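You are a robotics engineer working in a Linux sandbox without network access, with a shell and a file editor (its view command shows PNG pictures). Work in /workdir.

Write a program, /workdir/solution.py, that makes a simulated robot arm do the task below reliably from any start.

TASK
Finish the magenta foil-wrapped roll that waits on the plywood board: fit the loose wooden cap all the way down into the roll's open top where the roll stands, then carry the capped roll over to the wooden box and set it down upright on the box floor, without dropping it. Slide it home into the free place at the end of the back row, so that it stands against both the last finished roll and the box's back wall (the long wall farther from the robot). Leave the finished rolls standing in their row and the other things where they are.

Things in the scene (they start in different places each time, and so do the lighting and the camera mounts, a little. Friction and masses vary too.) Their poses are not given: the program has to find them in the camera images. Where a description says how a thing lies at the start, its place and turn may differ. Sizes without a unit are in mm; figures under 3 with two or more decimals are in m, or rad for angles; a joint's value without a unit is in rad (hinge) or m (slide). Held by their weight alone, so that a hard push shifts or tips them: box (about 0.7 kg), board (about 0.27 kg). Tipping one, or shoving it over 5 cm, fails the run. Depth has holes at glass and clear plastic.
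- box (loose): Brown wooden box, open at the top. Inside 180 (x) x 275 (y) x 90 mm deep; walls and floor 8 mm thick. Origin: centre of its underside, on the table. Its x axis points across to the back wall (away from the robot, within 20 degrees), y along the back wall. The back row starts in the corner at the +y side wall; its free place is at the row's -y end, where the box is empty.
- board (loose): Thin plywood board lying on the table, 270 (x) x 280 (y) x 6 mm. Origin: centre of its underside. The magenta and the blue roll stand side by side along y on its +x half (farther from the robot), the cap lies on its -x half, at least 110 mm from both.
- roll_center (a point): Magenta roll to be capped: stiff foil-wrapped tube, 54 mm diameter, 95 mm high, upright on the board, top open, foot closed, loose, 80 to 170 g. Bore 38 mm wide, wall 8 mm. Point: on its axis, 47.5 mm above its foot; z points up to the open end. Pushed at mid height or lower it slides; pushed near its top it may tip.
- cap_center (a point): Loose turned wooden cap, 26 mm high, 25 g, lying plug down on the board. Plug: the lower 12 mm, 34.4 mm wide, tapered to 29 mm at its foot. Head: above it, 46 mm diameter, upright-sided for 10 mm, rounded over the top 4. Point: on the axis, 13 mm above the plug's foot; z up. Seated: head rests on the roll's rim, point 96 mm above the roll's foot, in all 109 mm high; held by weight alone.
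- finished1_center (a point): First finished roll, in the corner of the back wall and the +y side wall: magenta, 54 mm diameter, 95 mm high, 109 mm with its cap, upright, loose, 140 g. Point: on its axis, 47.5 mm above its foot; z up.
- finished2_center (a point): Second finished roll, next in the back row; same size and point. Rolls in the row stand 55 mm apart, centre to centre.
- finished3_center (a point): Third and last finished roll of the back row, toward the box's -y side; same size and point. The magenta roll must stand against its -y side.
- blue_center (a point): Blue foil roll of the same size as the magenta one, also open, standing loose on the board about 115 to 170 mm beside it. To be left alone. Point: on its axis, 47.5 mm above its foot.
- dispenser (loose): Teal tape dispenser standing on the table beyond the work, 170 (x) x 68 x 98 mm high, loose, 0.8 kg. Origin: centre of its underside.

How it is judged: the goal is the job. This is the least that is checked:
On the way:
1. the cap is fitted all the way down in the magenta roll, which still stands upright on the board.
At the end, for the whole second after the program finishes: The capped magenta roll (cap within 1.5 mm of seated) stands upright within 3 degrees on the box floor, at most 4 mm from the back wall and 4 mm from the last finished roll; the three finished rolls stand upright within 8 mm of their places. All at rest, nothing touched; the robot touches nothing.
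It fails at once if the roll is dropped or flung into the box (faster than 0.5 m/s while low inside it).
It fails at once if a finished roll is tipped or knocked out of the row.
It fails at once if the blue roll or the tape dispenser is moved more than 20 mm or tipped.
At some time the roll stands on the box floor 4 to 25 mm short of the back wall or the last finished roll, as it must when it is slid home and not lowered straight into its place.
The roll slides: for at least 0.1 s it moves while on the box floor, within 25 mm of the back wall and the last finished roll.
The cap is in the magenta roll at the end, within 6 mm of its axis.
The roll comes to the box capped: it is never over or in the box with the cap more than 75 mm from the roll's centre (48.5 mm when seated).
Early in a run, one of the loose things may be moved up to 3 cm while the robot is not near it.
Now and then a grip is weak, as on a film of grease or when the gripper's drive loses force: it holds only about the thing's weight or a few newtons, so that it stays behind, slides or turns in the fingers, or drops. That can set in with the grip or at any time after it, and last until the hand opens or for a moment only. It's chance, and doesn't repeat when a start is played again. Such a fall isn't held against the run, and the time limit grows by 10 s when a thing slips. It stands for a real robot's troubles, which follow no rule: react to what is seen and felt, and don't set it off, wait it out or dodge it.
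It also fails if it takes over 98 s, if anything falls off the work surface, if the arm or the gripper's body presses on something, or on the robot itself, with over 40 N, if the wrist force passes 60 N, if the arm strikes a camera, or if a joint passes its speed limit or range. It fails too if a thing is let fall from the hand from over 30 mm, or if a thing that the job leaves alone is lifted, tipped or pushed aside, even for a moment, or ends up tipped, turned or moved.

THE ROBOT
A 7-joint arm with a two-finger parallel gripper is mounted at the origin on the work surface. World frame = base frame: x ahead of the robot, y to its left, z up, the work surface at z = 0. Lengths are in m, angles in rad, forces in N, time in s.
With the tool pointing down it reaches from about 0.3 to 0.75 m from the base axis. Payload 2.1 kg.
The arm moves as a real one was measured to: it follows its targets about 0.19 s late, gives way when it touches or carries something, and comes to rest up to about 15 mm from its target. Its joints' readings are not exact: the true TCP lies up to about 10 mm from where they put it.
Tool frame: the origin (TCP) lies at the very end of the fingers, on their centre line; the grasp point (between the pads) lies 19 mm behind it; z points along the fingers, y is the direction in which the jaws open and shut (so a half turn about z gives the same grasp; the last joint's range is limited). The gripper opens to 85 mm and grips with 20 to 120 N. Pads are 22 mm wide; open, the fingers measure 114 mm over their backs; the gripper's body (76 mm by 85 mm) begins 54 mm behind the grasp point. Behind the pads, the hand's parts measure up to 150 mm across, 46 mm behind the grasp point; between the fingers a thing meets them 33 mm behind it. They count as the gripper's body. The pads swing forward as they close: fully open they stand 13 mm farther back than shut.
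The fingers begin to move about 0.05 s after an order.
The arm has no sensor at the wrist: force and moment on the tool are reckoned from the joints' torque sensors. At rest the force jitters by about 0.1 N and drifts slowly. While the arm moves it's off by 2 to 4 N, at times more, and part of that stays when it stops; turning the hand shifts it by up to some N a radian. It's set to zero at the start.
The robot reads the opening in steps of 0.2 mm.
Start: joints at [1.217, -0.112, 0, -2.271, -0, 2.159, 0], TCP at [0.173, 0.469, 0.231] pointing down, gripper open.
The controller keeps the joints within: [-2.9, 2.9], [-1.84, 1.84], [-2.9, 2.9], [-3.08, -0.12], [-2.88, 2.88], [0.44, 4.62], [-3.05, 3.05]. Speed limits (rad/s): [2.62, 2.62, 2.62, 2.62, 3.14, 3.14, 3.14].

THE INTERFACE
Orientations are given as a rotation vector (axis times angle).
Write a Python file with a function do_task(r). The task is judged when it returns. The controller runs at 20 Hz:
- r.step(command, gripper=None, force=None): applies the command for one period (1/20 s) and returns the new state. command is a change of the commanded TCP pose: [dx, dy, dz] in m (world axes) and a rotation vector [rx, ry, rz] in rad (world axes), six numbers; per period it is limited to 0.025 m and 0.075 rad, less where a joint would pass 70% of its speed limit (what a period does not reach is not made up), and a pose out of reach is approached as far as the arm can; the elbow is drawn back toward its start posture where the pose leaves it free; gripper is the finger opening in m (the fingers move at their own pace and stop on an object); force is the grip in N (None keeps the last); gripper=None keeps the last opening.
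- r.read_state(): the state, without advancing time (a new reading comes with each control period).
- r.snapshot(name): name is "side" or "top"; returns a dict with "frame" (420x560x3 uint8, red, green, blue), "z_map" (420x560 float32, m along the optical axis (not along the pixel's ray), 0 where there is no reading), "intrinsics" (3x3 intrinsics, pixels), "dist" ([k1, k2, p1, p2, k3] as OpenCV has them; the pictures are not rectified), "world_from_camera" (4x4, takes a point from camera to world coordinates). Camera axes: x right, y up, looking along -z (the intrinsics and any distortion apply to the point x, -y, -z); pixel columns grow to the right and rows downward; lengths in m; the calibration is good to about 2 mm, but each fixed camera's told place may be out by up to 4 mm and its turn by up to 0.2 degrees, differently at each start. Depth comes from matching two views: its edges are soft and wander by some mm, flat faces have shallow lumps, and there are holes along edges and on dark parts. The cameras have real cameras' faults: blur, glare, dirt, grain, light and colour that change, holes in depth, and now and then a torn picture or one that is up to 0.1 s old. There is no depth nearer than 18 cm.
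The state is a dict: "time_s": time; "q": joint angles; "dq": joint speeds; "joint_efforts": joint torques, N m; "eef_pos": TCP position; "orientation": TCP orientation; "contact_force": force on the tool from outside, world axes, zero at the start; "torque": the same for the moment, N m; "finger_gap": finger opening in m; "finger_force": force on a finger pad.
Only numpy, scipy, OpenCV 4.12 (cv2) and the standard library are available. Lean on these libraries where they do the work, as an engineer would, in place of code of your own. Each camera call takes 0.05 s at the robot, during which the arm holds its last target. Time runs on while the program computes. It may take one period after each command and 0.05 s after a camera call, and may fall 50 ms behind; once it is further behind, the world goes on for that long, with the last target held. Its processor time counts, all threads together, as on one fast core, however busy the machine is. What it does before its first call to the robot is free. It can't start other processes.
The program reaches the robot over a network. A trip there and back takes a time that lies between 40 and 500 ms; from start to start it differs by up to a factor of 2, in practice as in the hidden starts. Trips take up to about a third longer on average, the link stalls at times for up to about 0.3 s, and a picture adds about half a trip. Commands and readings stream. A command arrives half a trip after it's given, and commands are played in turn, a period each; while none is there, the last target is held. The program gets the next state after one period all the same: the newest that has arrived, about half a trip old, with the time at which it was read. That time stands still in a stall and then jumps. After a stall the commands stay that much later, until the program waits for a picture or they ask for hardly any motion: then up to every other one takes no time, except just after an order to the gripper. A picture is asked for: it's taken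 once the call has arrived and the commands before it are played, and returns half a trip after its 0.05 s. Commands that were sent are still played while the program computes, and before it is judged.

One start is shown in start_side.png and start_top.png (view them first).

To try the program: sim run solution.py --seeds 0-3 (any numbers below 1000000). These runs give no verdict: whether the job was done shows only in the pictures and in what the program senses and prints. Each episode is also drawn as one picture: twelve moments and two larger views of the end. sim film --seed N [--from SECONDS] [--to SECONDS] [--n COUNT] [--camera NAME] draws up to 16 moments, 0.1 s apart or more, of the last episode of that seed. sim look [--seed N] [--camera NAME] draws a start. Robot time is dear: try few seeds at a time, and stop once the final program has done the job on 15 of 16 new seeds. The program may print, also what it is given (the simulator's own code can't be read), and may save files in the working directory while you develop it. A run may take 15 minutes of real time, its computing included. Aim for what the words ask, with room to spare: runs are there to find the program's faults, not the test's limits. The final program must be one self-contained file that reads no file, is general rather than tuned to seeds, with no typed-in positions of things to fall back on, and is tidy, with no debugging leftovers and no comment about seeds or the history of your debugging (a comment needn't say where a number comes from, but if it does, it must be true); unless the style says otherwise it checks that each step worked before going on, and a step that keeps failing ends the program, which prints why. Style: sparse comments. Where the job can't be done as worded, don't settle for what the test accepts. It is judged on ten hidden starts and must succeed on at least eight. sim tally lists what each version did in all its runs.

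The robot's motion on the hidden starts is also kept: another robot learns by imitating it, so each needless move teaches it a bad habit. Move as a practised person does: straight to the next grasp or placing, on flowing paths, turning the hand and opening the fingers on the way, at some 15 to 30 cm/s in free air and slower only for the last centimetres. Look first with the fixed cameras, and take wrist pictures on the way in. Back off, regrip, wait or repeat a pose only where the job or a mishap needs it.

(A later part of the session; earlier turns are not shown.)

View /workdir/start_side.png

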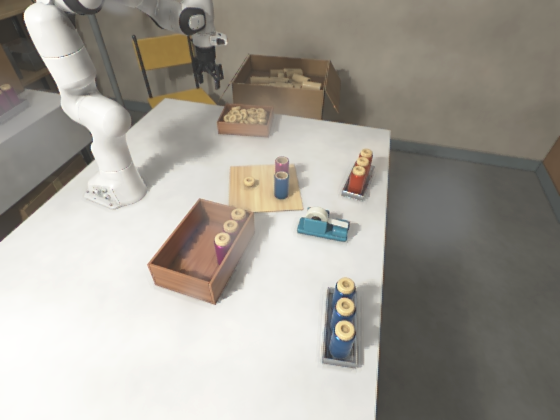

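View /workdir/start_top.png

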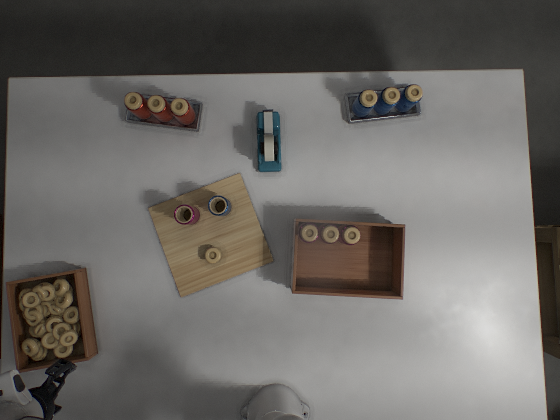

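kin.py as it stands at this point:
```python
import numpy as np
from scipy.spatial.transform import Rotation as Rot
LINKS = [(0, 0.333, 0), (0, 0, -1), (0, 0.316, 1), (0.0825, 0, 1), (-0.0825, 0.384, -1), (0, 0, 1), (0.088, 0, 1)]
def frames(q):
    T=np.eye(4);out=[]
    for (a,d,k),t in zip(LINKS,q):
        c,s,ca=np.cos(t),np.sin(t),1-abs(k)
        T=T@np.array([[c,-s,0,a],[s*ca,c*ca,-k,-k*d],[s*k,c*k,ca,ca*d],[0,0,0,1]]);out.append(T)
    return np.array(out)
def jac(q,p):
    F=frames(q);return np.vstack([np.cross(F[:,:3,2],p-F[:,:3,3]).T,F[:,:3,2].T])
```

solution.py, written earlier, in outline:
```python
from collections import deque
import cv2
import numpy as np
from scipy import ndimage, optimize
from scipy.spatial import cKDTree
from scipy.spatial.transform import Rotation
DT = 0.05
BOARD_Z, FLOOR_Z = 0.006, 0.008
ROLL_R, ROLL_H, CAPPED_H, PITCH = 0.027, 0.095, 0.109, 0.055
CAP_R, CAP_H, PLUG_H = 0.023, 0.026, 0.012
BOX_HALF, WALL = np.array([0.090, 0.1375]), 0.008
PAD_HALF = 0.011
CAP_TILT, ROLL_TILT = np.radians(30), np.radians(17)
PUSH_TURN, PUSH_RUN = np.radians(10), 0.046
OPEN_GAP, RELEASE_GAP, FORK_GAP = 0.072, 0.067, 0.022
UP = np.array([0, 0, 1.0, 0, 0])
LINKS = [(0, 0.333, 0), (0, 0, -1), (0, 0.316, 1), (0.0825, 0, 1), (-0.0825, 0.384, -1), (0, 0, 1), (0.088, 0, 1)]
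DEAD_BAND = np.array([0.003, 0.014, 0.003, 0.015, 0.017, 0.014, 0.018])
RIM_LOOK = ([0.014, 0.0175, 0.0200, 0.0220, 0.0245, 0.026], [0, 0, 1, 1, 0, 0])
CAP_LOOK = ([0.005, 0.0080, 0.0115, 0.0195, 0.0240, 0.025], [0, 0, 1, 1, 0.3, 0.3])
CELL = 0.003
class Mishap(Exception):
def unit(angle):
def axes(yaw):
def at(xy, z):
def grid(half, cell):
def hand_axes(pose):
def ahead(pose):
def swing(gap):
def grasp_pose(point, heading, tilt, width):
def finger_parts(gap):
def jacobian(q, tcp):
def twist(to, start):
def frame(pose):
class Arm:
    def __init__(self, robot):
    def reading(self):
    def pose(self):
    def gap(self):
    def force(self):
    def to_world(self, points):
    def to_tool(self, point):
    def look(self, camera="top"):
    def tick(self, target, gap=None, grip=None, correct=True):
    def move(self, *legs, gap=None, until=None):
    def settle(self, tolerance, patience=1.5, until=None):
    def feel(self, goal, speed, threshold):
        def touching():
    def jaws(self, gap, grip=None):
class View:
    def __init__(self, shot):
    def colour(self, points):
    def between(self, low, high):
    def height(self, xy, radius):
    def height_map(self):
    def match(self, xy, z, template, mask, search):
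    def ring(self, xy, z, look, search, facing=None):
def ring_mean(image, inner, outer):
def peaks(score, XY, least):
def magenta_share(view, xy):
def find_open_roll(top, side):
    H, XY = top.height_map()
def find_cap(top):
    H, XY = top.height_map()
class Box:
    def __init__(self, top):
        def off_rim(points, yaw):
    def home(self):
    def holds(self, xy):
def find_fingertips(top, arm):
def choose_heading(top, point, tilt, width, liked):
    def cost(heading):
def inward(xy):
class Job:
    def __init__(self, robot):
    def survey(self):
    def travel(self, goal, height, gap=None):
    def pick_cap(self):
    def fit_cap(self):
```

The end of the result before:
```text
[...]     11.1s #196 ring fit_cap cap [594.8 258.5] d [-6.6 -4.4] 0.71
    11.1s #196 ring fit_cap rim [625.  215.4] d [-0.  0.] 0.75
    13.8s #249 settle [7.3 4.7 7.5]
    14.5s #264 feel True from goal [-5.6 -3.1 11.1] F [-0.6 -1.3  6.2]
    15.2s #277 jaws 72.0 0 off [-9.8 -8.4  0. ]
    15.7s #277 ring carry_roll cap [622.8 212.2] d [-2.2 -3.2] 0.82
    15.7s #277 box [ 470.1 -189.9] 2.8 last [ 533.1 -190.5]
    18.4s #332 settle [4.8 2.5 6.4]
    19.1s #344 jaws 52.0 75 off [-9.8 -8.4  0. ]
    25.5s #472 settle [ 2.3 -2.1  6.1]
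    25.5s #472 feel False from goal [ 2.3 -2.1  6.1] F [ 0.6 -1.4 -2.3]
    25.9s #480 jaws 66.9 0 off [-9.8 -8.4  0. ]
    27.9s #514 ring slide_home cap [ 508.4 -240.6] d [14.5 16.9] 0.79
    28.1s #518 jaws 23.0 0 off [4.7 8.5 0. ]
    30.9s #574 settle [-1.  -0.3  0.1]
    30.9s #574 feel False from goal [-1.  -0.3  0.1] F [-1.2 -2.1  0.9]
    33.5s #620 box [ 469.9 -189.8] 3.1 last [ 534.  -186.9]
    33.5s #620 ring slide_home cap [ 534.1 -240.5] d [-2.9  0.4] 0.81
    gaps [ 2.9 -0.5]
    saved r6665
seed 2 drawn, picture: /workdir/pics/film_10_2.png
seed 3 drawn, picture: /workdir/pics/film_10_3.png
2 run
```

```bash
cd /workdir; cat > lg.py <<'E'
import pickle,sys,numpy as np
np.set_printoptions(precision=1,suppress=True,linewidth=250)
L=pickle.load(open(f"data/{sys.argv[1]}.pkl","rb"))["log"]
I=lambda a:np.rint(a).astype(int)
for i in range(*map(int,sys.argv[2:5])):
    l=L[i];print(i,f"{l['time_s']:.2f}",I(l["target"][:3]*1e3),"e",(l["eef_pos"]-l["target"][:3])*1e3,I(l["err"][3:]*1e3),"u",I((l["sent"]-l["target"][:3])*1e3),"tr",I(l["trim"]*1e3),"s",I(l["slack"]*9),"dq",I(l["dq"]*1e3),"F",l["contact_force"],round(l["finger_gap"]*1e3,1),round(l["finger_force"]))
print(L[i]["q"])
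E
cat > sh.py <<'E'
import pickle,sys,cv2,numpy as np
rows=[]
for n in sys.argv[1:]:
    S=pickle.load(open(f"data/{n}.pkl","rb"))["shots"];ims=[]
    for d,s,off,tg in S[2:]:
        W=d["world_from_camera"];c=((s["eef_pos"]-W[:3,3])@W[:3,:3]*[1,-1,-1])@d["intrinsics"].T;u,v=c[:2]/c[2]
        ims.append(cv2.resize(cv2.getRectSubPix(d["frame"],(100,100),(u,v-10)),None,fx=3,fy=3,interpolation=cv2.INTER_CUBIC))
    ims+=[ims[0]*0]*(-len(ims)%6)
    rows+=[np.hstack(ims[i:i+6]) for i in range(0,len(ims),6)]
cv2.imwrite("/tmp/d.png",np.vstack(rows)[...,::-1])
E
python3 sh.py r2727 r6665; python3 lg.py r6665 84 145 3; python3 lg.py r6665 194 280 3
```

View /tmp/d.png

View /workdir/pics/film_10_3.png

```text
84 5.21 [482 235 117] e [-1.1  1.9 -1.3] [ 2  0 -4] u [-4 -5  3] tr [ 0  1  3  2 -6  4] s [ 3 -5  2 -9 -9 -4  8] dq [ 11 -20  -2 -26   0 -14  -1] F [-1.1 -1.5 -1.5] 72.0 0
87 5.34 [486 229 103] e [-5.4  6.9 12.3] [ 3 -1 -4] u [-2 -7 -5] tr [ 0  0  4  2 -7  3] s [-8  6 -9 -9 -9  7  9] dq [  2 -12   0  -5  -1  -5   2] F [-0.7 -1.5 -1.3] 72.0 0
90 5.50 [492 221  82] e [-11.4  14.3  33.4] [ 3 -1 -3] u [-2 -7 -7] tr [ 0  0  4  3 -7  2] s [-9  9 -9 -9 -9  9  9] dq [  0   4 -30 -31  -1   0   4] F [-0.5 -1.9 -1. ] 72.0 0
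93 5.67 [497 213  62] e [-16.9  14.1  47. ] [ 9 -5  1] u [-2 -7 -7] tr [ 1  0  4  4 -7  2] s [-9  9 -9 -9 -9  9  9] dq [  -7  132 -115  -98  -82  234   33] F [-1.6 -1.6  1.2] 72.0 0
96 5.82 [499 209  45] e [-15.8   8.1  44. ] [12 -8  1] u [-2 -7 -7] tr [ 1  1  4  4 -7  2] s [-9  9 -9 -9 -9  9  9] dq [ -71  295 -110  -51 -125  341   80] F [-0.5 -2.  -0.3] 72.0 0
99 5.96 [500 208  33] e [-12.    0.4  34.8] [ 15 -11   2] u [-2 -7 -7] tr [ 1  1  4  5 -8  2] s [-9  9 -9 -8 -9  9  9] dq [ -67  308  -90    0 -111  318   85] F [ 0.3 -3.  -0.6] 72.0 0
102 6.08 [500 208  26] e [-9.6 -5.  25.9] [ 15 -13   3] u [ 0 -4 -4] tr [ 1  1  4  5 -8  2] s [-9  9 -9 -4 -9  9  9] dq [-38 265 -68   2 -89 263  90] F [-0.1 -2.1 -1. ] 72.0 0
105 6.23 [500 208  20] e [-9.3 -8.7 14.5] [ 15 -16   3] u [7 1 0] tr [  2   2   4   7 -10   2] s [-8  9 -9  4 -9  9  9] dq [  1 181 -33  -3 -49 179  91] F [-1.5 -2.8  0.8] 72.0 0
108 6.42 [500 208  18] e [-4.5 -6.7 10.9] [ 9 -7  1] u [11  6  2] tr [  3   3   4   8 -12   3] s [-6  9 -7  9 -9  9  9] dq [ -1  53 -13  23   1  83  18] F [-0.6 -2.7  1.4] 72.0 0
111 6.58 [500 208  18] e [-3.1 -4.3  6.7] [ 1 -3  0] u [10  9  2] tr [  4   5   4   9 -12   3] s [-1  9  0  9 -7  8  9] dq [-1 87 -4 55 -2 90 37] F [-0.9 -1.9  0.2] 72.0 0
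114 6.70 [500 208  18] e [ 0.  -0.9  4.3] [-8  2 -1] u [ 9 10  2] tr [  4   5   4   8 -12   3] s [ 4  9  6  9 -5  3  9] dq [ 1 78  0 90  1 53 14] F [-1.  -2.4 -0.4] 72.0 0
117 6.87 [500 208  18] e [3.4 2.5 3.4] [-12   7  -3] u [7 9 1] tr [  4   5   4   6 -11   2] s [ 9  9  9  9 -4 -3  8] dq [17 36  2 46  0 -1  6] F [-1.8 -2.6 -0.9] 72.0 0
120 7.02 [500 208  18] e [3.8 5.  2.9] [-12   9  -6] u [4 5 1] tr [ 3  4  3  4 -9  2] s [ 9  9  9  8 -3 -8  8] dq [27 16  0 15  1  1  4] F [-1.5 -3.2 -0.1] 72.0 0
123 7.17 [500 208  18] e [2.8 6.6 2.1] [-12   9  -9] u [ 1  2 -1] tr [ 2  3  3  1 -8  0] s [ 8  9  7  6 -2 -9  7] dq [ 35  17 -18   0   1  -1   2] F [-0.9 -3.  -0.6] 72.0 0
126 7.32 [500 208  18] e [2.2 6.2 0.9] [ -9   8 -12] u [ 0 -2 -2] tr [ 2  2  3 -1 -6 -2] s [ 2  9  4  3  0 -9  7] dq [ 23  21 -26   0   1 -15   3] F [-1.4 -2.3 -1. ] 72.0 0
129 7.47 [500 208  18] e [ 1.6  3.8 -0.5] [ -4   6 -11] u [-2 -6 -3] tr [ 1  1  3 -2 -4 -5] s [-6  7  1  1  2 -9  6] dq [  8  26 -22   0   2 -16   1] F [-1.2 -2.3 -1.2] 72.0 0
132 7.61 [500 208  18] e [ 1.4  0.8 -1.8] [ 3  3 -7] u [-3 -7 -2] tr [ 1  0  3 -2 -4 -6] s [-9  5  2 -1  4 -9  5] dq [ -1  20 -22  -1   2 -19   0] F [-0.7 -2.3 -0.2] 72.0 0
135 7.75 [500 208  18] e [ 1.6 -2.5 -2.6] [ 8  2 -3] u [-5 -6 -1] tr [ 1  0  3 -1 -3 -7] s [-9  3  6 -3  6 -8  4] dq [  0  13 -30   0  13 -16  -1] F [-1.1 -1.7 -1. ] 72.0 0
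138 7.92 [500 208  18] e [ 1.7 -5.6 -2.9] [11  1  5] u [-6 -3  0] tr [ 1  1  3  2 -3 -7] s [-9  0  9 -5  9 -6  4] dq [ -1   1 -15  -6  35  -1   1] F [-0.6 -2.4 -0.4] 72.0 0
141 8.06 [500 208  18] e [ 1.  -6.  -3.3] [10 -1 11] u [-6 -2  1] tr [ 0  1  3  2 -3 -6] s [-8 -2  9 -5  9 -5  3] dq [ 2  1 -1 -5 39 -2  1] F [-1.  -2.3 -0.1] 72.0 0
144 8.18 [500 208  18] e [ 0.2 -5.4 -3.6] [ 8 -2 14] u [-6 -2  1] tr [ 0  1  3  2 -3 -6] s [-8 -2  9 -5  9 -5  3] dq [12 -2  3  0 42  1 -1] F [-0.8 -2.9 -1.2] 72.0 0
[ 0.8  0.5 -0.2 -2.2 -0.7  2.4  2.3]
194 10.72 [608 258 130] e [-1.6 -0.7 -3.2] [ 4  6 -6] u [ 0  4 -1] tr [ 1  3  4  4 -1  4] s [-9  9  9  9  9 -9 -9] dq [  1  32  -1  45  18 -19 -12] F [-0.6 -2.7 -1.6] 44.6 29
197 11.24 [608 258 130] e [-2.   1.4 -1.9] [ 1  2 -3] u [0 3 1] tr [1 3 4 5 0 4] s [-9  8  5  9  9 -8 -9] dq [ 1 -3  1  3  2 -5 -3] F [-1.  -2.6 -0.9] 44.6 29
200 11.38 [613 250 129] e [-7.2  9.  -0.6] [ 1  2 -3] u [4 4 1] tr [2 3 5 5 0 3] s [-9  9 -6  8  8  3 -9] dq [ 3 -1 -1 -1  2 -3  2] F [-1.1 -2.5 -1.3] 44.6 29
203 11.54 [622 238 127] e [-15.3  21.    1.3] [ 1  2 -3] u [6 4 0] tr [2 2 5 5 0 2] s [-9  9 -9  6  6  9 -9] dq [-14   0   0   5   1   2 -10] F [-1.5 -2.4 -1.5] 44.6 29
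206 11.69 [630 226 125] e [-21.3  29.5   3.9] [ 1  1 -2] u [5 3 0] tr [2 2 5 5 1 2] s [-9  9 -9  4  3  9 -9] dq [-74  -2   0  14  -1   0 -64] F [-1.3 -1.6 -1.5] 44.6 29
209 11.82 [635 219 122] e [-20.9  28.9   7.2] [ 1 -1  0] u [ 4  1 -2] tr [2 3 5 6 1 2] s [-9  9 -9  0  0  9 -9] dq [-110   14  -42   -1    2   84 -121] F [-1.6 -2.1 -1. ] 44.6 29
212 11.99 [636 217 118] e [-12.6  15.8   9.4] [ 1 -2  0] u [ 2 -2 -5] tr [2 3 5 6 0 2] s [-9  9 -9 -4 -2  9 -7] dq [-130   44  -57    1   -1  101 -141] F [-1.  -1.9 -1. ] 44.6 29
215 12.13 [636 216 115] e [-6.3  4.4  8.4] [ 4 -6  1] u [ 1 -3 -7] tr [2 3 5 6 0 2] s [-9  9 -9 -7 -3  9 -6] dq [-92  64 -41   0   1  81 -95] F [-0.7 -1.9 -1.6] 44.6 29
218 12.24 [636 216 115] e [-3.8 -1.5  4.8] [ 6 -9  1] u [ 1 -3 -7] tr [ 3  3  5  7 -1  2] s [-8  9 -9 -6 -4  9 -4] dq [-40  74 -23   0  -2  53 -31] F [-0.5 -3.1 -1. ] 44.6 29
221 12.44 [636 216 115] e [-3.8 -4.4 -3.9] [ 11 -15   2] u [ 2 -2 -6] tr [ 3  4  5  8 -3  2] s [-8  9 -9 -5 -4  9 -1] dq [ 0 64  0  0  2 33  2] F [-1.3 -1.8 -1. ] 44.6 29
224 12.59 [636 216 115] e [-3.1 -4.2 -6.3] [ 13 -18   0] u [ 4 -1 -4] tr [ 4  4  5 11 -7  2] s [-9  8 -9 -5 -5  9  1] dq [ -1   4 -10  -5  -1  22   1] F [-0.3 -1.1 -0.1] 44.6 28
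227 12.74 [636 216 115] e [-2.6 -4.1 -6.2] [ 11 -15  -1] u [6 2 2] tr [  5   5   7  13 -10   2] s [-3  4 -9 -4 -5  9  4] dq [ 0  4 -1 -3  1 21 -1] F [-1.3 -2.2 -1. ] 44.6 28
230 12.89 [636 216 115] e [-1.7 -3.6 -6. ] [  9 -13  -2] u [7 5 7] tr [  5   6   8  15 -13   2] s [ 3  0 -9 -4 -5  9  6] dq [ 0 -2 -6  1 -1 42  0] F [-1.8 -1.6 -1.4] 44.6 28
233 13.04 [636 216 115] e [ 0.1 -2.6 -5.4] [ 5 -9 -4] u [ 8  8 11] tr [  6   7   9  17 -15   1] s [ 7 -3 -9 -3 -5  9  9] dq [-1  1 -4 17  0 41  1] F [-1.3 -2.1 -1.6] 44.6 28
236 13.19 [636 216 115] e [ 2.9 -0.2 -2.9] [ 1 -3 -7] u [ 8  8 14] tr [  6   7  10  17 -16   0] s [ 9 -5 -9 -4 -5  8  9] dq [ 5 -8  1 43 -3 13 14] F [-0.6 -2.7 -1.3] 44.6 28
239 13.33 [636 216 115] e [5.2 2.6 1. ] [-5  6 -7] u [ 6  6 14] tr [  5   6  10  17 -16  -2] s [ 9 -7 -9 -6 -5  5  9] dq [ 14 -25  -2  28  -1   3  30] F [-1.4 -1.7 -2.1] 44.6 28
242 13.48 [636 216 115] e [6.4 4.9 5. ] [-10  15  -6] u [ 2  3 13] tr [  4   6   9  15 -13  -3] s [ 9 -9 -8 -9 -5  0  9] dq [ 13 -34  -3   0   0   1  15] F [-0.7 -2.1 -0.8] 44.6 28
245 13.64 [636 216 115] e [7.  5.5 7.2] [-13  19  -5] u [-2  0 12] tr [  2   5   9  12 -10  -4] s [ 9 -9 -7 -9 -4 -6  9] dq [ 1 -6 -5  2  1  1  1] F [-0.1 -1.7 -1.3] 44.6 28
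248 13.79 [636 216 115] e [7.3 4.7 7.5] [-14  21  -4] u [-4 -2  9] tr [ 1  4  7  9 -5 -5] s [ 9 -8 -6 -9 -4 -9  8] dq [ 0  1 -6  1  1 -1  1] F [-1.4 -2.2 -0.4] 44.6 28
251 13.93 [636 216 114] e [6.4 3.1 7.9] [-12  19  -2] u [-7 -2  5] tr [-1  3  6  7 -1 -5] s [ 9 -5 -3 -9 -4 -9  8] dq [  0   0   1 -13   1 -55   0] F [-1.  -1.3 -0.6] 44.6 29
254 14.07 [636 216 111] e [4.  0.8 9.6] [-6 14  1] u [-9 -2 -4] tr [-2  3  5  5  2 -5] s [ 8  3  1 -9 -4 -3  9] dq [  1   0   0 -26  -2 -47   0] F [-1.4 -1.7 -1.3] 44.6 29
257 14.22 [636 216 108] e [ 1.1 -1.1 10.9] [1 5 5] u [ -8   0 -10] tr [-3  3  5  5  4 -4] s [ 4  9  5 -9 -5  8  9] dq [  8  -1   1 -44  -1 -12  -1] F [-0.3 -2.2 -0.4] 44.6 29
260 14.39 [636 216 104] e [-3.6 -2.9  9.4] [ 5 -3  5] u [ -7   1 -10] tr [-3  3  4  5  4 -4] s [-2  9  9 -9 -6  9  9] dq [ 17  31  -1 -64   1  -1  -1] F [-0.6 -3.4 -0. ] 44.6 29
263 14.52 [636 216 108] e [-5.6 -3.1 -0.2] [ 12 -13   3] u [-5  2 -4] tr [-2  3  4  6  3 -3] s [-4  5  9 -6 -4  5  5] dq [ 0  9  2  1 -5 40  1] F [-0.6 -1.3  6.2] 44.6 33
266 14.68 [636 216 108] e [-5.4 -2.8 -0.3] [ 11 -11   2] u [-5  2 -4] tr [-2  3  4  6  3 -3] s [-4  5  9 -6 -4  5  5] dq [-2 -2 -2  0  3  4  2] F [-1.9 -2.1  5.5] 44.6 33
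269 14.84 [636 216 108] e [-5.1 -2.6 -0.4] [ 10 -10   1] u [-5  2 -4] tr [-2  3  4  6  3 -3] s [-4  5  9 -6 -4  5  5] dq [ 0 13  5  0  2 -1  1] F [-2.4 -2.5 -0.1] 49.3 0
272 14.93 [636 216 108] e [-5.4 -2.6 -1.3] [ 11 -11   1] u [-5  2 -4] tr [-2  3  4  6  3 -3] s [-4  5  9 -6 -4  5  5] dq [ 7 19 -1 -2  0  1  0] F [-1.6 -2.1 -0.6] 62.4 0
275 14.93 [636 216 108] e [-5.4 -2.6 -1.3] [ 11 -12   1] u [-5  2 -4] tr [-2  3  4  6  3 -3] s [-4  5  9 -6 -4  5  5] dq [ 7 19 -1 -2  0  1  0] F [-1.6 -2.1 -0.6] 62.4 0
278 15.82 [636 216 108] e [-6.  -2.6 -2.6] [ 12 -14   0] u [-3  4 -4] tr [-1  4  5  8  1 -3] s [-9  6  9 -4  0  9  3] dq [ 0 -1  1  3  1 -1  2] F [-0.7 -3.  -0.4] 72.0 0
[ 0.7  0.6 -0.2 -1.7 -0.5  2.2  1.9]
```

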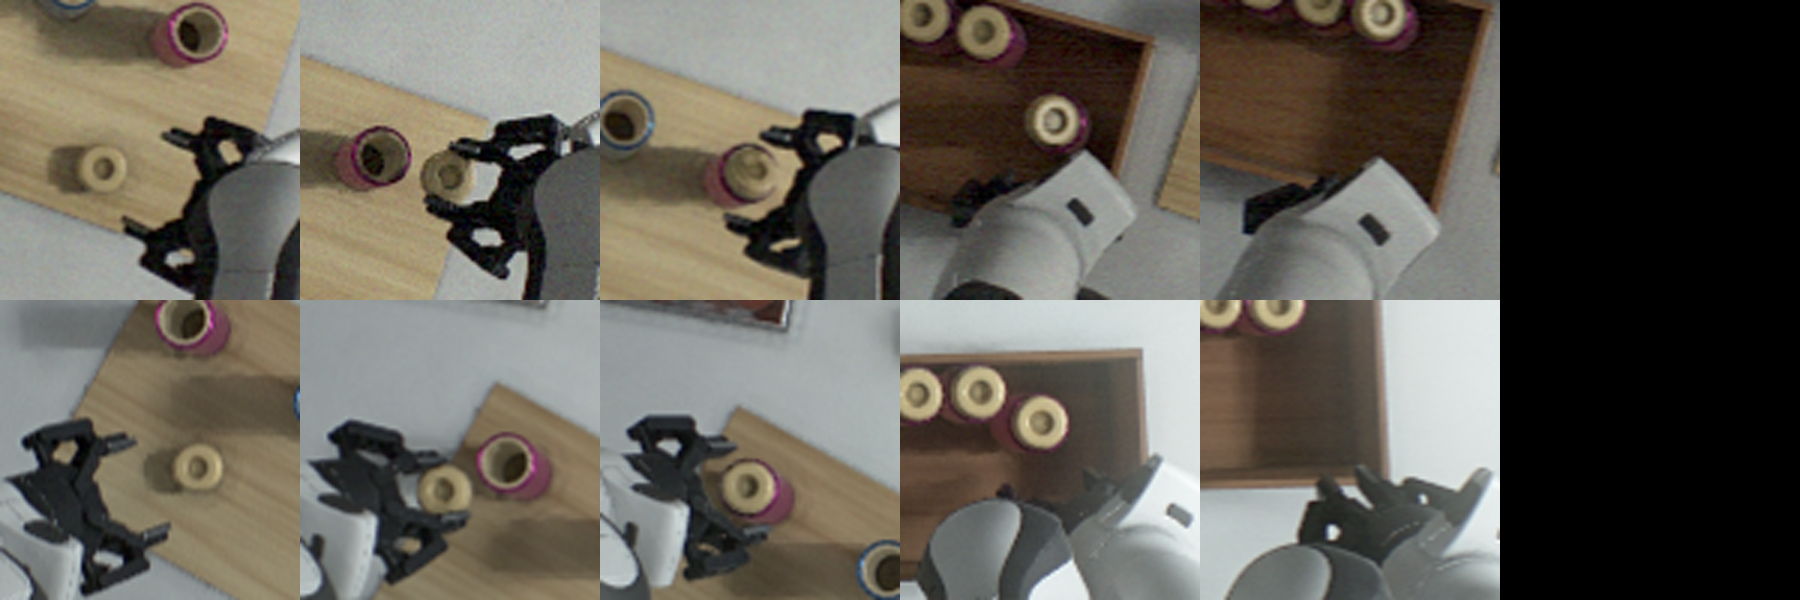

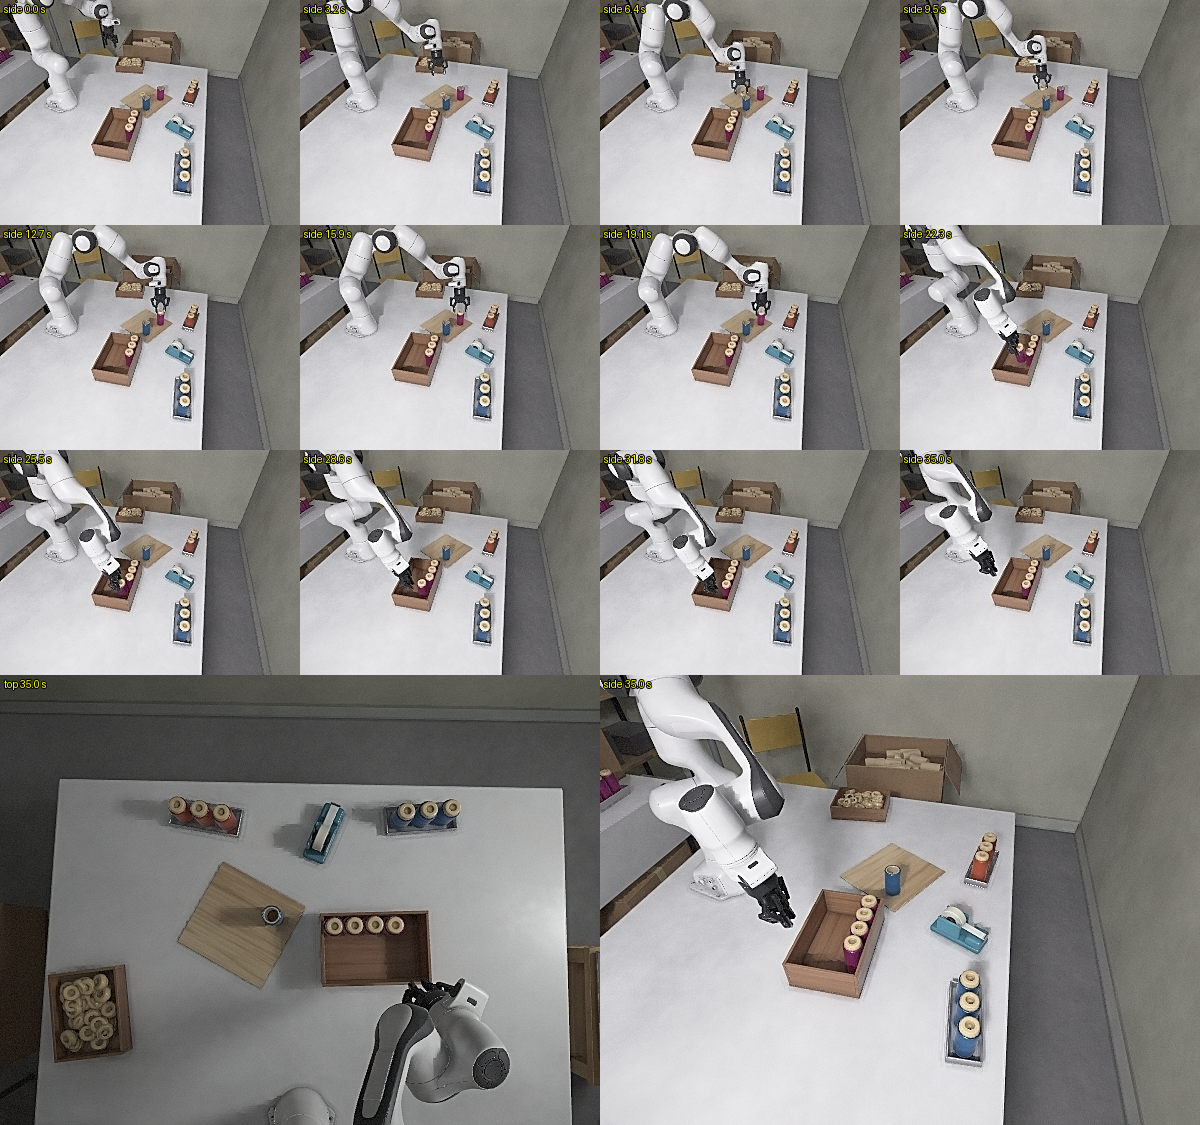

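```bash
cd /workdir; cat > ident.py <<'E'
from solution import *
import pickle
np.set_printoptions(precision=3,suppress=True,linewidth=200)
DB=np.array([0.003, 0.014, 0.003, 0.015, 0.017, 0.014, 0.018])
def load(n):
    d=pickle.load(open(f"data/{n}.pkl","rb"))
    if n[0]=="p": S=[l[2] for l in d[2]];C=[(l[0],Rotation.from_rotvec(l[1]).as_matrix()) for l in d[2]];br=[90,130]
    else:
        S=d["log"];C=[(l["sent"],l["sentR"] if "sentR" in l else Rotation.from_rotvec((l["trim"]+jacobian(l["q"],l["eef_pos"])@(DB*l["slack"]))[3:]).as_matrix()@hand_axes(l["target"])) for l in S]
        t=np.array([s["time_s"] for s in S]);br=[np.searchsorted(t,s[1]["time_s"]+1e-4) for s in d["shots"][2:]]
    t=np.array([s["time_s"] for s in S]);q=np.array([s["q"] for s in S]);dq=np.array([s["dq"] for s in S])
    J=np.array([jacobian(s["q"],s["eef_pos"]) for s in S])
    from kin import frames
    U=[]
    for s,c in zip(S,C):
        u=s["q"].copy()
        for k in range(3):
            T=frames(u)[-1];x=T[:3,3]+.2804*T[:3,2],T[:3,:3];u+=np.linalg.pinv(jacobian(u,x[0]))@twist(c,x)
        U.append(u)
    return t,q,dq,np.array(U),J,S,C
if __name__=="__main__":
    import sys
    t,q,dq,U,J,S,C=load(sys.argv[1]);a,b=map(int,sys.argv[2:4])
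    im=np.full((7*190,1700,3),255,np.uint8)
    for j in range(7):
        c=np.median(q[a:b,j]);sc=float(sys.argv[4])
        for y,col in ((U[a:b,j],(0,0,255)),(q[a:b,j],(255,0,0))):
            cv2.polylines(im,[np.c_[(t[a:b]-t[a])/(t[b-1]-t[a])*1700,j*190+95-np.clip((y-c)/sc*95,-95,95)].astype(np.int32)],False,col,1,cv2.LINE_AA)
        cv2.line(im,(0,j*190),(1700,j*190),(0,0,0))
    for s in np.arange(0,t[b-1]-t[a],.5): x=int(s/(t[b-1]-t[a])*1700);cv2.line(im,(x,0),(x,1400),(210,210,210))
    cv2.imwrite("/tmp/d.png",im)
E
python3 ident.py r6665 196 345 0.06
```

View /tmp/d.png

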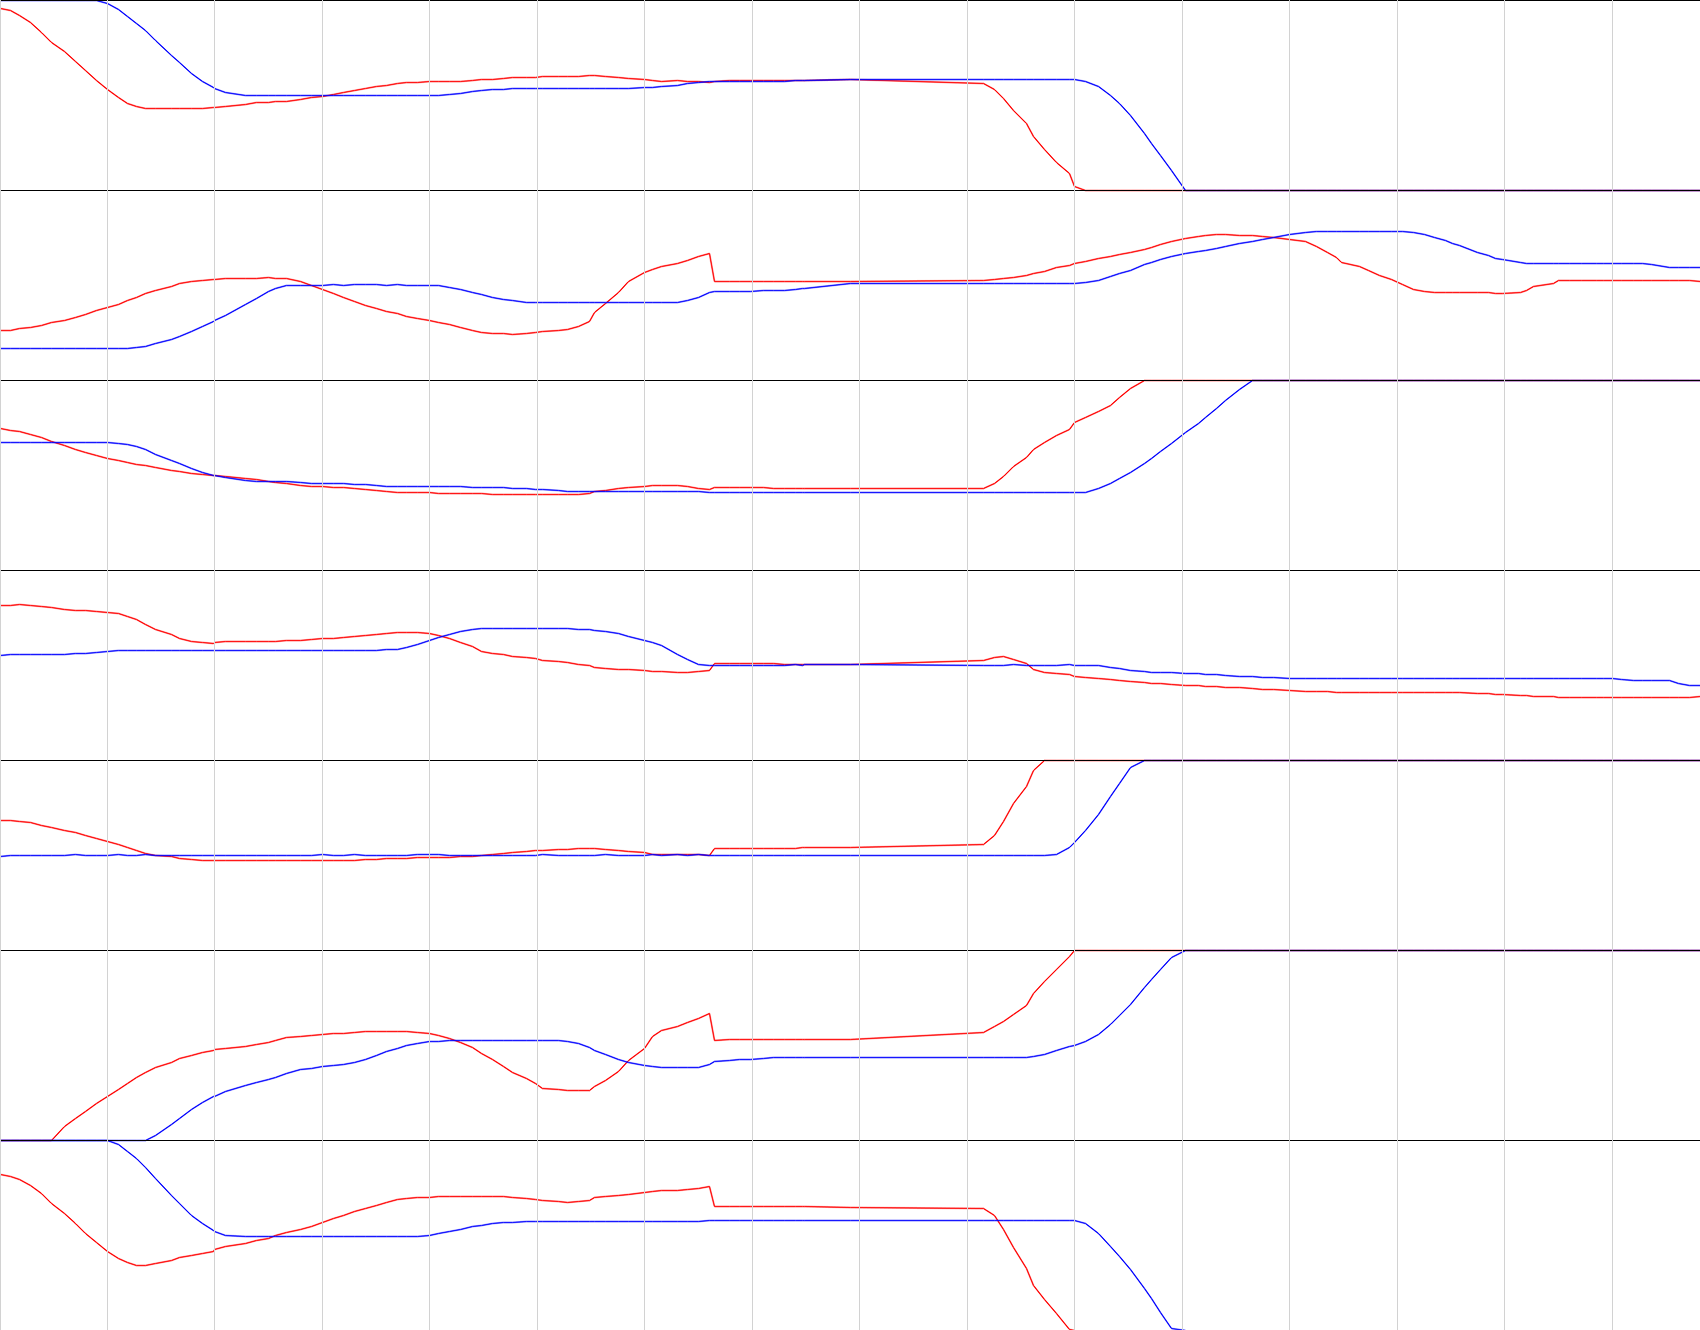

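```bash
cd /workdir; cat > fit.py <<'E'
from ident import *
from scipy.signal import lfilter
import sys
Kq=np.array([40,30,50,25,35,25,10.]);Dq=np.array([4,6,5,5,3,2,1.])
def prep(n):
    t,q,dq,U,J,S,C=load(n)
    F=np.array([s["contact_force"] for s in S]);g=np.array([s["finger_gap"] for s in S])
    W=[];h=.025;N=64
    for a in range(14,len(t)-36,12):
        sl=slice(a-14,a+36);tt=t[sl];lin=tt-.05*np.arange(50)
        if np.ptp(lin)>.09 or np.ptp(F[sl],axis=0).max()>4 or abs(dq[sl]).max()>.45 or (abs(g[sl]-.052)<.003).any(): continue
        tc=np.median(lin)+.05*np.arange(50);ts=t[a]+h*np.arange(-28,N)
        ip=lambda y,x=tt,ts=ts:np.array([np.interp(ts,x,c) for c in y.reshape(50,-1).T]).T
        W.append((ip(q[sl])[28:],ip(dq[sl])[28:],ip(U[sl],tc),ip(J[sl])[28:].reshape(N,6,7)))
    return [np.array(x) for x in zip(*W)]
def sim(x,D):
    q,dq,U,J=D;h=.025
    delay,tf,kx,kr,dx,dr,ds,m=x[:8];f=x[8:15];b=x[15:22]
    a=1-np.exp(-h/tf);Uf=lfilter([a],[1,a-1],U-U[:,:1],axis=1)+U[:,:1]
    k=delay/h;k0=int(k);w=k-k0;Uf=(1-w)*Uf[:,28-k0:92-k0]+w*Uf[:,27-k0:91-k0]
    A=np.einsum("ntij,ntik->ntjk",J[:,:,:3],J[:,:,:3]);B=np.einsum("ntij,ntik->ntjk",J[:,:,3:],J[:,:,3:])
    K=kx*A+kr*B+np.diag(Kq);Dm=dx*A+dr*B+ds*np.diag(Dq);M=m*(.7*A+np.diag([1.2,1.8,1.2,.8,.1,.1,.1]))
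    G=M/h+Dm+h*K
    y=q[:,0].copy();v=dq[:,0].copy();out=[y.copy()]
    for i in range(1,64):
        r=np.einsum("njk,nk->nj",K[:,i],Uf[:,i]-y)+np.einsum("njk,nk->nj",M[:,i],v)/h+b;g=G[:,i]
        for it in range(4):
            for j in range(7):
                z=r[:,j]-(g[:,j]*v).sum(1)+g[:,j,j]*v[:,j];v[:,j]=(z-np.minimum(np.maximum(z,-f[j]),f[j]))/g[:,j,j]
        y=y+h*v;out.append(y)
    return np.stack(out,1)-q
if __name__=="__main__":
    n=sys.argv[1];D=prep(n)
    x0=np.r_[.2,.05,400,15,37,2,1,1,[1,1.5,1,1.5,1,.7,.4],np.zeros(7)]
    lo=np.r_[0,.005,np.zeros(13),-3*np.ones(7)];hi=np.r_[.6,np.full(21,np.inf)]
    def res(x):
        e=sim(x,D)[:,::4];return np.r_[(np.einsum("ntij,ntj->nti",D[3][:,::4],e)*[1,1,1,.3,.3,.3]).ravel()*1e3,x[15:]*2]
    o=optimize.least_squares(res,x0,bounds=(lo,hi),x_scale=abs(x0)+.1,diff_step=None,loss="soft_l1",max_nfev=30)
    print(n,len(D[0]),res(x0).std(),res(o.x).std(),"\n",o.x[:8],"\n",o.x[8:15],"\n",o.x[15:])
E
for n in p4939 p5513 r2727 r6665; do OMP_NUM_THREADS=1 python3 fit.py $n > /tmp/$n.txt 2>&1 & done; wait; cat /tmp/[pr]????.txt
```

```text
p4939 10 1.8303394623871483 0.41126940298952613 
 [  0.193   0.104 142.398   9.083   5.205   4.      0.934   0.611] 
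 [0.184 0.66  0.368 0.613 0.863 0.762 0.335] 
 [-0.017  0.642 -0.31  -0.514 -0.    -0.    -0.   ]
p5513 9 1.442392351587884 0.4120715745464743 
 [  0.267   0.005 201.694   9.54   10.462   0.372   1.424   1.017] 
 [0.223 0.644 0.188 0.643 0.846 0.675 0.328] 
 [ 0.255  0.621 -0.009 -0.352 -0.161  0.002  0.006]
r2727 5 2.155762074477143 0.5955157573026701 
 [  0.204   0.005 191.907   7.284   7.453   2.644   1.182   0.542] 
 [0.869 0.605 0.878 1.208 0.739 0.529 0.315] 
 [ 1.081  0.503 -1.066 -0.007  0.246 -0.26  -0.033]
r6665 6 1.8984573782822567 0.7361195024233533 
 [  0.216   0.005 151.521  12.404   4.341   8.531   1.391   1.093] 
 [0.258 0.884 0.423 1.15  0.574 0.555 0.338] 
 [-0.441  0.608  0.229  0.13  -0.147 -0.051  0.045]
```

```bash
cd /workdir; cat > v8.py <<'E'
from solution import *
import pickle,sys
np.set_printoptions(precision=1,suppress=True,linewidth=200)
class Rb:
    def __init__(s,st): s.st=st
    def read_state(s): return s.st
for n in sys.argv[1:]:
    d=pickle.load(open(f"data/{n}.pkl","rb"));print(n)
    S=[(t,s) for t,_,s in d[1]]+[(t,s) for _,t,s in d[1]] if n[0]=="p" else [x[:2] for x in d["shots"][2:5]]
    for t,s in S:
        a=Arm(Rb(s));v=View(t);sh,fit=find_fingertips(v,a);a.offset[:2]=sh
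        P=a.to_tool(v.between(0.02,.5));m=(abs(P[:,1])<.02)&(P[:,2]<-.085)&(P[:,2]>-.115)&(abs(P[:,0]-.03)<.025)
        print("  ",s["eef_pos"]*1e3,sh*1e3,round(fit,2),"body x",m.sum(),np.median(P[m,0]*1e3).round(1) if m.any() else "",(s["q"]*100).round())
E
python3 v8.py p4939 p5513 r2727 r6665;  python3 lg.py r2727 440 595 4
```

```text
p4939
   [476.1 217.  222.7] [-8.5 -3.5] 0.76 body x 49 20.4 [  56.  -13.    3. -240.  -65.  236.  162.]
   [478.8 216.5 155.2] [-7.9 -4.1] 0.76 body x 37 21.1 [  54.    1.    3. -242.  -78.  246.  177.]
   [473.7 215.7  55.4] [-8.7 -1.8] 0.6 body x 40 26.4 [  62.   24.   -9. -241. -102.  262.  205.]
   [476.1 217.  222.7] [-13.6  -9.5] 0.61 body x 98 15.5 [  56.  -13.    3. -240.  -65.  236.  162.]
   [478.8 216.5 155.2] [ -2.  -13.6] 0.73 body x 33 6.9 [  54.    1.    3. -242.  -78.  246.  177.]
   [473.7 215.7  55.4] [ -0.  -10.7] 0.76 body x 31 6.9 [  62.   24.   -9. -241. -102.  262.  205.]
p5513
   [ 535.6 -158.5  223.4] [-5.9 10.1] 0.77 body x 79 19.5 [  49.  -12.  -89. -237.   54.  250. -140.]
   [ 534.9 -156.1  151.5] [-5.  10.1] 0.77 body x 22 20.4 [   2.    7.  -42. -237.   85.  253. -167.]
   [ 530.2 -158.2   55.1] [-4.9  9.8] 0.74 body x 0  [ -48.   29.   12. -235.  105.  270. -192.]
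   [ 535.6 -158.5  223.4] [-5.2  3.2] 0.81 body x 30 12.4 [  49.  -12.  -89. -237.   54.  250. -140.]
   [ 534.9 -156.1  151.5] [-5.4  3. ] 0.84 body x 24 15.5 [   2.    7.  -42. -237.   85.  253. -167.]
   [ 530.2 -158.2   55.1] [-7.   2.4] 0.8 body x 18 15.8 [ -48.   29.   12. -235.  105.  270. -192.]
r2727
   [ 457.7 -159.3  114.3] [1.8 6.1] 0.73 body x 0  [   0.   13.  -55. -238.   79.  224. -226.]
   [ 564.5 -256.4  133.2] [1.9 5.5] 0.67 body x 55 16.7 [ -68.   43.    8. -186.   57.  212. -208.]
   [ 580.2 -203.6  106.6] [0.1 4.1] 0.71 body x 0  [ -69.   45.   19. -192.   56.  221. -203.]
r6665
   [483.4 237.4 115.5] [-3.2 -4.1] 0.76 body x 68 13.8 [  78.   27.  -12. -215.  -61.  220.  220.]
   [606.1 258.8 127.6] [-10.   0.] 0.68 body x 58 14.9 [  76.   55.  -21. -171.  -49.  211.  199.]
   [630.2 213.1 105.3] [-11.4   1.9] 0.51 body x 59 26.6 [  70.   59.  -24. -171.  -49.  217.  193.]
440 23.51 [554 115  95] e [14.2  2.4  6.9] [  4  31 -13] u [ 1  0 13] tr [  6   1  11   6 -21 -10] s [-9 -9  9 -9  9  0  4] dq [ 82   0 -85   0  48   3   0] F [-2.5 -2.1 -1.2] 52.2 73
444 23.71 [554 115  95] e [14.1  2.3  6.8] [ 0 29 -1] u [-2  0 11] tr [  2   1   9   6 -16 -12] s [-9 -9  9 -9  9  2  2] dq [ 46  -4 -37 -12 141   1   1] F [-2.1 -1.  -1.3] 52.2 73
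448 23.91 [554 115  92] e [8.4 0.9 6.8] [-11  21  22] u [-5  0  7] tr [ -1   0   8   4 -11  -8] s [-3 -4  0 -9  2  9  3] dq [ 50 -39 -50 -99  78   0  -1] F [-1.5 -0.4 -1.2] 52.2 73
452 24.11 [554 115  86] e [ 1.9 -0.1 10. ] [-13  10  31] u [-11   0  -4] tr [-3  0  8  1 -7 -3] s [ 9  9 -9 -9 -9  9  9] dq [ 65 -28 -54 -54  17   1   0] F [-1.2 -1.  -1.2] 52.2 73
456 24.31 [554 115  80] e [-3.7 -0.7 12.1] [-10   4  30] u [-7  1 -1] tr [-3  0  8 -2 -6  2] s [ 9  9 -9 -4 -9  9  9] dq [ 118    2 -107  -81    1    1   -1] F [-1.4 -1.6 -1.3] 52.2 73
460 24.52 [554 115  77] e [-12.4  -0.8   6.1] [ -2 -15  26] u [1 3 5] tr [-2  0  8 -3 -7  6] s [ 9  9 -9  4 -9  9  9] dq [ 109    1 -115    5  -14   45    1] F [-3.4 -1.7  3.7] 52.2 74
464 24.69 [554 115  83] e [-11.3  -0.4   0.1] [  0 -13  22] u [-1  1  6] tr [-2  0  8 -3 -7  6] s [ 5  5 -5  2 -5  5  5] dq [ 91  13 -94   0 -19  59   3] F [-2.5 -2.4  2.5] 52.2 74
468 24.91 [554 115  83] e [-9.   0.   0.3] [-1 -5 18] u [-1  1  6] tr [-2  0  8 -3 -7  6] s [ 5  5 -5  2 -5  5  5] dq [  6   2  -8  28   2  -8 -53] F [-1.4 -1.7  0.8] 60.4 0
472 25.06 [551 115  83] e [-3.6 -0.4  1.9] [ 1  0 10] u [0 2 6] tr [ 0  0  8 -2 -7  8] s [ 4  2 -2 -2 -7  9  4] dq [ 30   1 -38  20  -1  -1 -25] F [-1.8 -1.  -1.1] 66.9 0
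476 25.28 [534 116  85] e [14.2 -1.8  1.1] [3 1 8] u [ 0  2 11] tr [ 1  0  7 -2 -7 11] s [ 9 -9 -9 -9 -9  9  9] dq [ 44   1 -45  -2  -2   1 -16] F [-1.6 -0.9 -1.3] 66.9 0
480 25.50 [514 118  86] e [34.  -2.5 -0.5] [7 1 1] u [ 0  2 10] tr [ 1  0  7 -1 -7 12] s [ 9 -9 -9 -9 -9  9  9] dq [ 88  -3 -68 -17   0  11   0] F [-2.2 -1.4  0.3] 66.9 0
484 25.71 [496 119  88] e [44.8 -1.2 -1.6] [ 7  3 -5] u [-1  2 10] tr [ 1  0  6  1 -7 12] s [ 9 -9 -9 -9 -9  9  9] dq [ 103 -158  -65 -222   -3   62    0] F [-0.5 -1.2 -0.7] 66.9 0
488 25.92 [490 119  88] e [31.3  0.5 -0.6] [  5   1 -14] u [-1  2  9] tr [ 1  0  6  2 -7 10] s [ 9 -9 -9 -9 -9  9  9] dq [  83 -231  -44 -301 -100   59  122] F [ 0.  -1.8 -0.2] 66.9 0
492 26.09 [490 119  88] e [14.2  1.5  0.9] [  5   0 -17] u [-1  1  8] tr [ 1  0  6  2 -7  8] s [ 8 -8 -9 -9 -9  9  9] dq [  45 -214  -19 -260  -99   37  129] F [-1.  -1.2 -0.3] 66.9 0
496 26.31 [490 119  88] e [2.7 1.1 3.1] [  3   0 -16] u [-2  1  6] tr [ 1 -1  5  3 -7  4] s [ 9 -6 -9 -9 -9  9  9] dq [  2 -77  -9 -77  -4   9  13] F [-2.2 -1.7 -1.8] 66.9 0
500 26.37 [490 119  88] e [1.7 0.7 3.4] [  2   0 -14] u [-4  0  1] tr [ 1 -1  4  4 -7  0] s [ 9 -1 -9 -9 -9  9  9] dq [  0 -39 -10 -43  -1   9   5] F [-2.3 -1.5 -0.5] 66.9 0
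504 27.03 [490 119  88] e [-5.1 -2.6 -1.4] [ 3 -9 -3] u [-5  0 -2] tr [ 1 -1  4  4 -7 -2] s [ 9  3 -9 -9 -9  9  9] dq [  8   2  -8 -17 -16  -1  24] F [-1.5 -1.8  0.1] 47.7 0
508 27.25 [490 119  88] e [-5.9 -2.7 -1.9] [  4 -11  -1] u [-4  0 -3] tr [ 1 -1  4  4 -8 -2] s [ 9  5 -9 -7 -9  9  9] dq [ 4 -1 -4  3 -1  0 -2] F [-1.4 -1.4 -0.2] 22.1 0
512 27.44 [491 119  81] e [-6.5 -2.7  5.1] [  4 -11  -1] u [8 3 3] tr [  3   0   4   5 -11  -3] s [ 9  9 -9  6 -9  9  9] dq [ 10   2 -12   1   1   8   3] F [-1.6 -1.7 -0.3] 22.1 0
516 27.65 [492 119  67] e [-5.5 -1.5 18.6] [ 1 -7 -1] u [12  4  6] tr [  5   1   5   6 -13  -3] s [ 9  9 -9  9 -9  9  9] dq [  35   62  -68   41 -157  134  137] F [-1.9 -1.   0.8] 22.1 0
520 27.85 [494 119  53] e [ 0.5 -0.2 29.4] [-3 11 -2] u [12  5  6] tr [  5   1   5   6 -12  -4] s [ 9  9 -9  9 -9  9  9] dq [  89  185 -140   75 -258  150  228] F [-2.  -1.9  0. ] 22.1 0
524 28.05 [498 120  45] e [-1.4 -0.6 24.6] [-4 17 -1] u [11  4  5] tr [ 4  1  5  5 -9 -4] s [ 5  9 -5  9 -5  8  6] dq [ 142  244 -186   66 -209  170  196] F [-1.6 -1.1 -1. ] 22.1 0
528 28.23 [507 121  45] e [-9.2 -1.8 12.4] [-5 12  0] u [ 7 -1  2] tr [ 3  1  4  4 -6 -4] s [-9  9  9  9  9 -6 -9] dq [ 93 209 -95  84  -4  92  30] F [-2.5 -1.5  0. ] 22.1 0
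532 28.43 [516 123  45] e [-13.5  -3.2   4.6] [-2  5  0] u [ 6 -2  0] tr [ 3  1  4  3 -5 -4] s [-9  9  9  9  9 -9 -9] dq [  1 122   2 121  44   2  -1] F [-1.1 -1.3 -0.2] 22.1 0
536 28.64 [524 124  45] e [-14.4  -5.5   2.6] [-1  4  9] u [ 5 -1  0] tr [ 3  1  3  3 -4 -2] s [-9  9  9  9  9 -9 -9] dq [  0  73   8 108 118 -38 -88] F [-1.6 -1.5  1.5] 22.1 0
540 28.83 [533 126  45] e [-15.7  -6.4   2.7] [ 0  3 12] u [ 5  0 -1] tr [ 2  2  3  3 -3  0] s [-9  9  9  9  9 -9 -9] dq [   2   80   26  129  143  -55 -119] F [-2.3 -1.1  1.6] 22.1 0
544 29.05 [542 128  45] e [-15.4  -5.6   2.5] [ 1  3 11] u [ 5  1 -2] tr [ 2  3  2  3 -2  3] s [-9  9  9  9  9 -9 -9] dq [  -1   89   33  139  140  -55 -122] F [-2.7 -1.8  1.1] 22.1 0
548 29.24 [551 129  45] e [-15.9  -4.6   2. ] [2 2 8] u [ 5  1 -2] tr [ 2  3  2  3 -1  5] s [-9  9  9  9  9 -9 -9] dq [  -1   92   32  139  132  -50 -117] F [-3.6 -2.   1.5] 22.1 0
552 29.45 [554 130  45] e [-10.4  -2.3   1.1] [3 1 5] u [ 4  2 -3] tr [ 2  4  1  4 -1  7] s [-9  9  9  9  9 -9 -9] dq [  -8   92   32  140  124  -47 -113] F [-2.9 -2.1  1.7] 22.1 0
556 29.64 [555 130  45] e [-4.  -0.4  0.3] [2 0 3] u [ 4  2 -3] tr [ 2  4  1  5 -1  8] s [-9  9  9  9  9 -9 -9] dq [  1  68  12  92  84 -18 -80] F [-2.3 -2.2  0.3] 22.1 0
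560 29.83 [558 130  45] e [-4.6  0.3 -1. ] [2 0 1] u [ 4  2 -3] tr [ 2  4  1  5 -1  8] s [-9  9  9  9  9 -9 -9] dq [ -3  25   3  20  54   0 -57] F [-3.2 -1.8  0.9] 22.1 0
564 30.04 [562 129  45] e [-7.2  0.4 -1.4] [ 1 -1  0] u [ 4  2 -3] tr [ 2  4  1  5 -1  8] s [-9  9  9  9  9 -9 -9] dq [ -1  18   0  29  73  -2 -73] F [-3.2 -1.7  0.9] 22.1 0
568 30.24 [566 129  45] e [-8.1  0.4 -1.3] [ 0 -1 -1] u [ 5  2 -2] tr [ 3  4  2  5 -2  8] s [-9  9  9  9  9 -9 -9] dq [  1  35   0  56  74 -19 -74] F [-2.6 -0.7  0.9] 22.1 0
572 30.44 [569 129  45] e [-7.4  0.4 -1.2] [-1 -1 -1] u [ 5  2 -2] tr [ 3  4  2  5 -2  8] s [-9  9  9  9  9 -9 -9] dq [  0  36   0  64  68 -23 -69] F [-2.6 -1.3  0.5] 22.1 0
576 30.63 [570 129  45] e [-4.2  0.2 -1.2] [ 0 -1 -1] u [ 5  2 -2] tr [ 3  4  2  5 -2  8] s [-9  9  9  9  9 -9 -9] dq [  0  30   0  58  63 -30 -61] F [-3.2 -1.8  0.5] 22.1 0
580 30.63 [570 129  45] e [-4.2  0.2 -1.2] [ 0 -2 -1] u [ 6  2 -1] tr [ 4  4  3  5 -3  8] s [-9  9  8  9  9 -9 -9] dq [  0  30   0  58  63 -30 -61] F [-3.2 -1.8  0.5] 22.1 0
584 31.04 [570 129  45] e [-0.8 -0.1 -1.2] [ 0 -3  0] u [6 2 0] tr [ 4  4  3  5 -3  8] s [-4  8  3  9  8 -9 -8] dq [-1  0 -1  0  4  1 -6] F [-3.2 -1.9  0.9] 22.1 1
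588 31.25 [570 129  45] e [-0.8 -0.2 -1.2] [-1 -3  0] u [7 2 1] tr [ 4  4  3  5 -4  8] s [ 5  7 -5  9  7 -9 -7] dq [  0   1   0   2  28  -2 -23] F [-3.5 -1.4  0.6] 22.1 1
592 31.43 [568 129  46] e [ 1.3 -0.3 -2.1] [-2 -3  0] u [3 2 4] tr [ 4  4  4  4 -5  8] s [ 9 -2 -9  1  2 -7  0] dq [  1   2   1   2  25  -3 -19] F [-3.4 -1.4  0.8] 22.1 1
[ 0.3  0.3 -0.1 -2.4 -0.3  3.   0.6]
```

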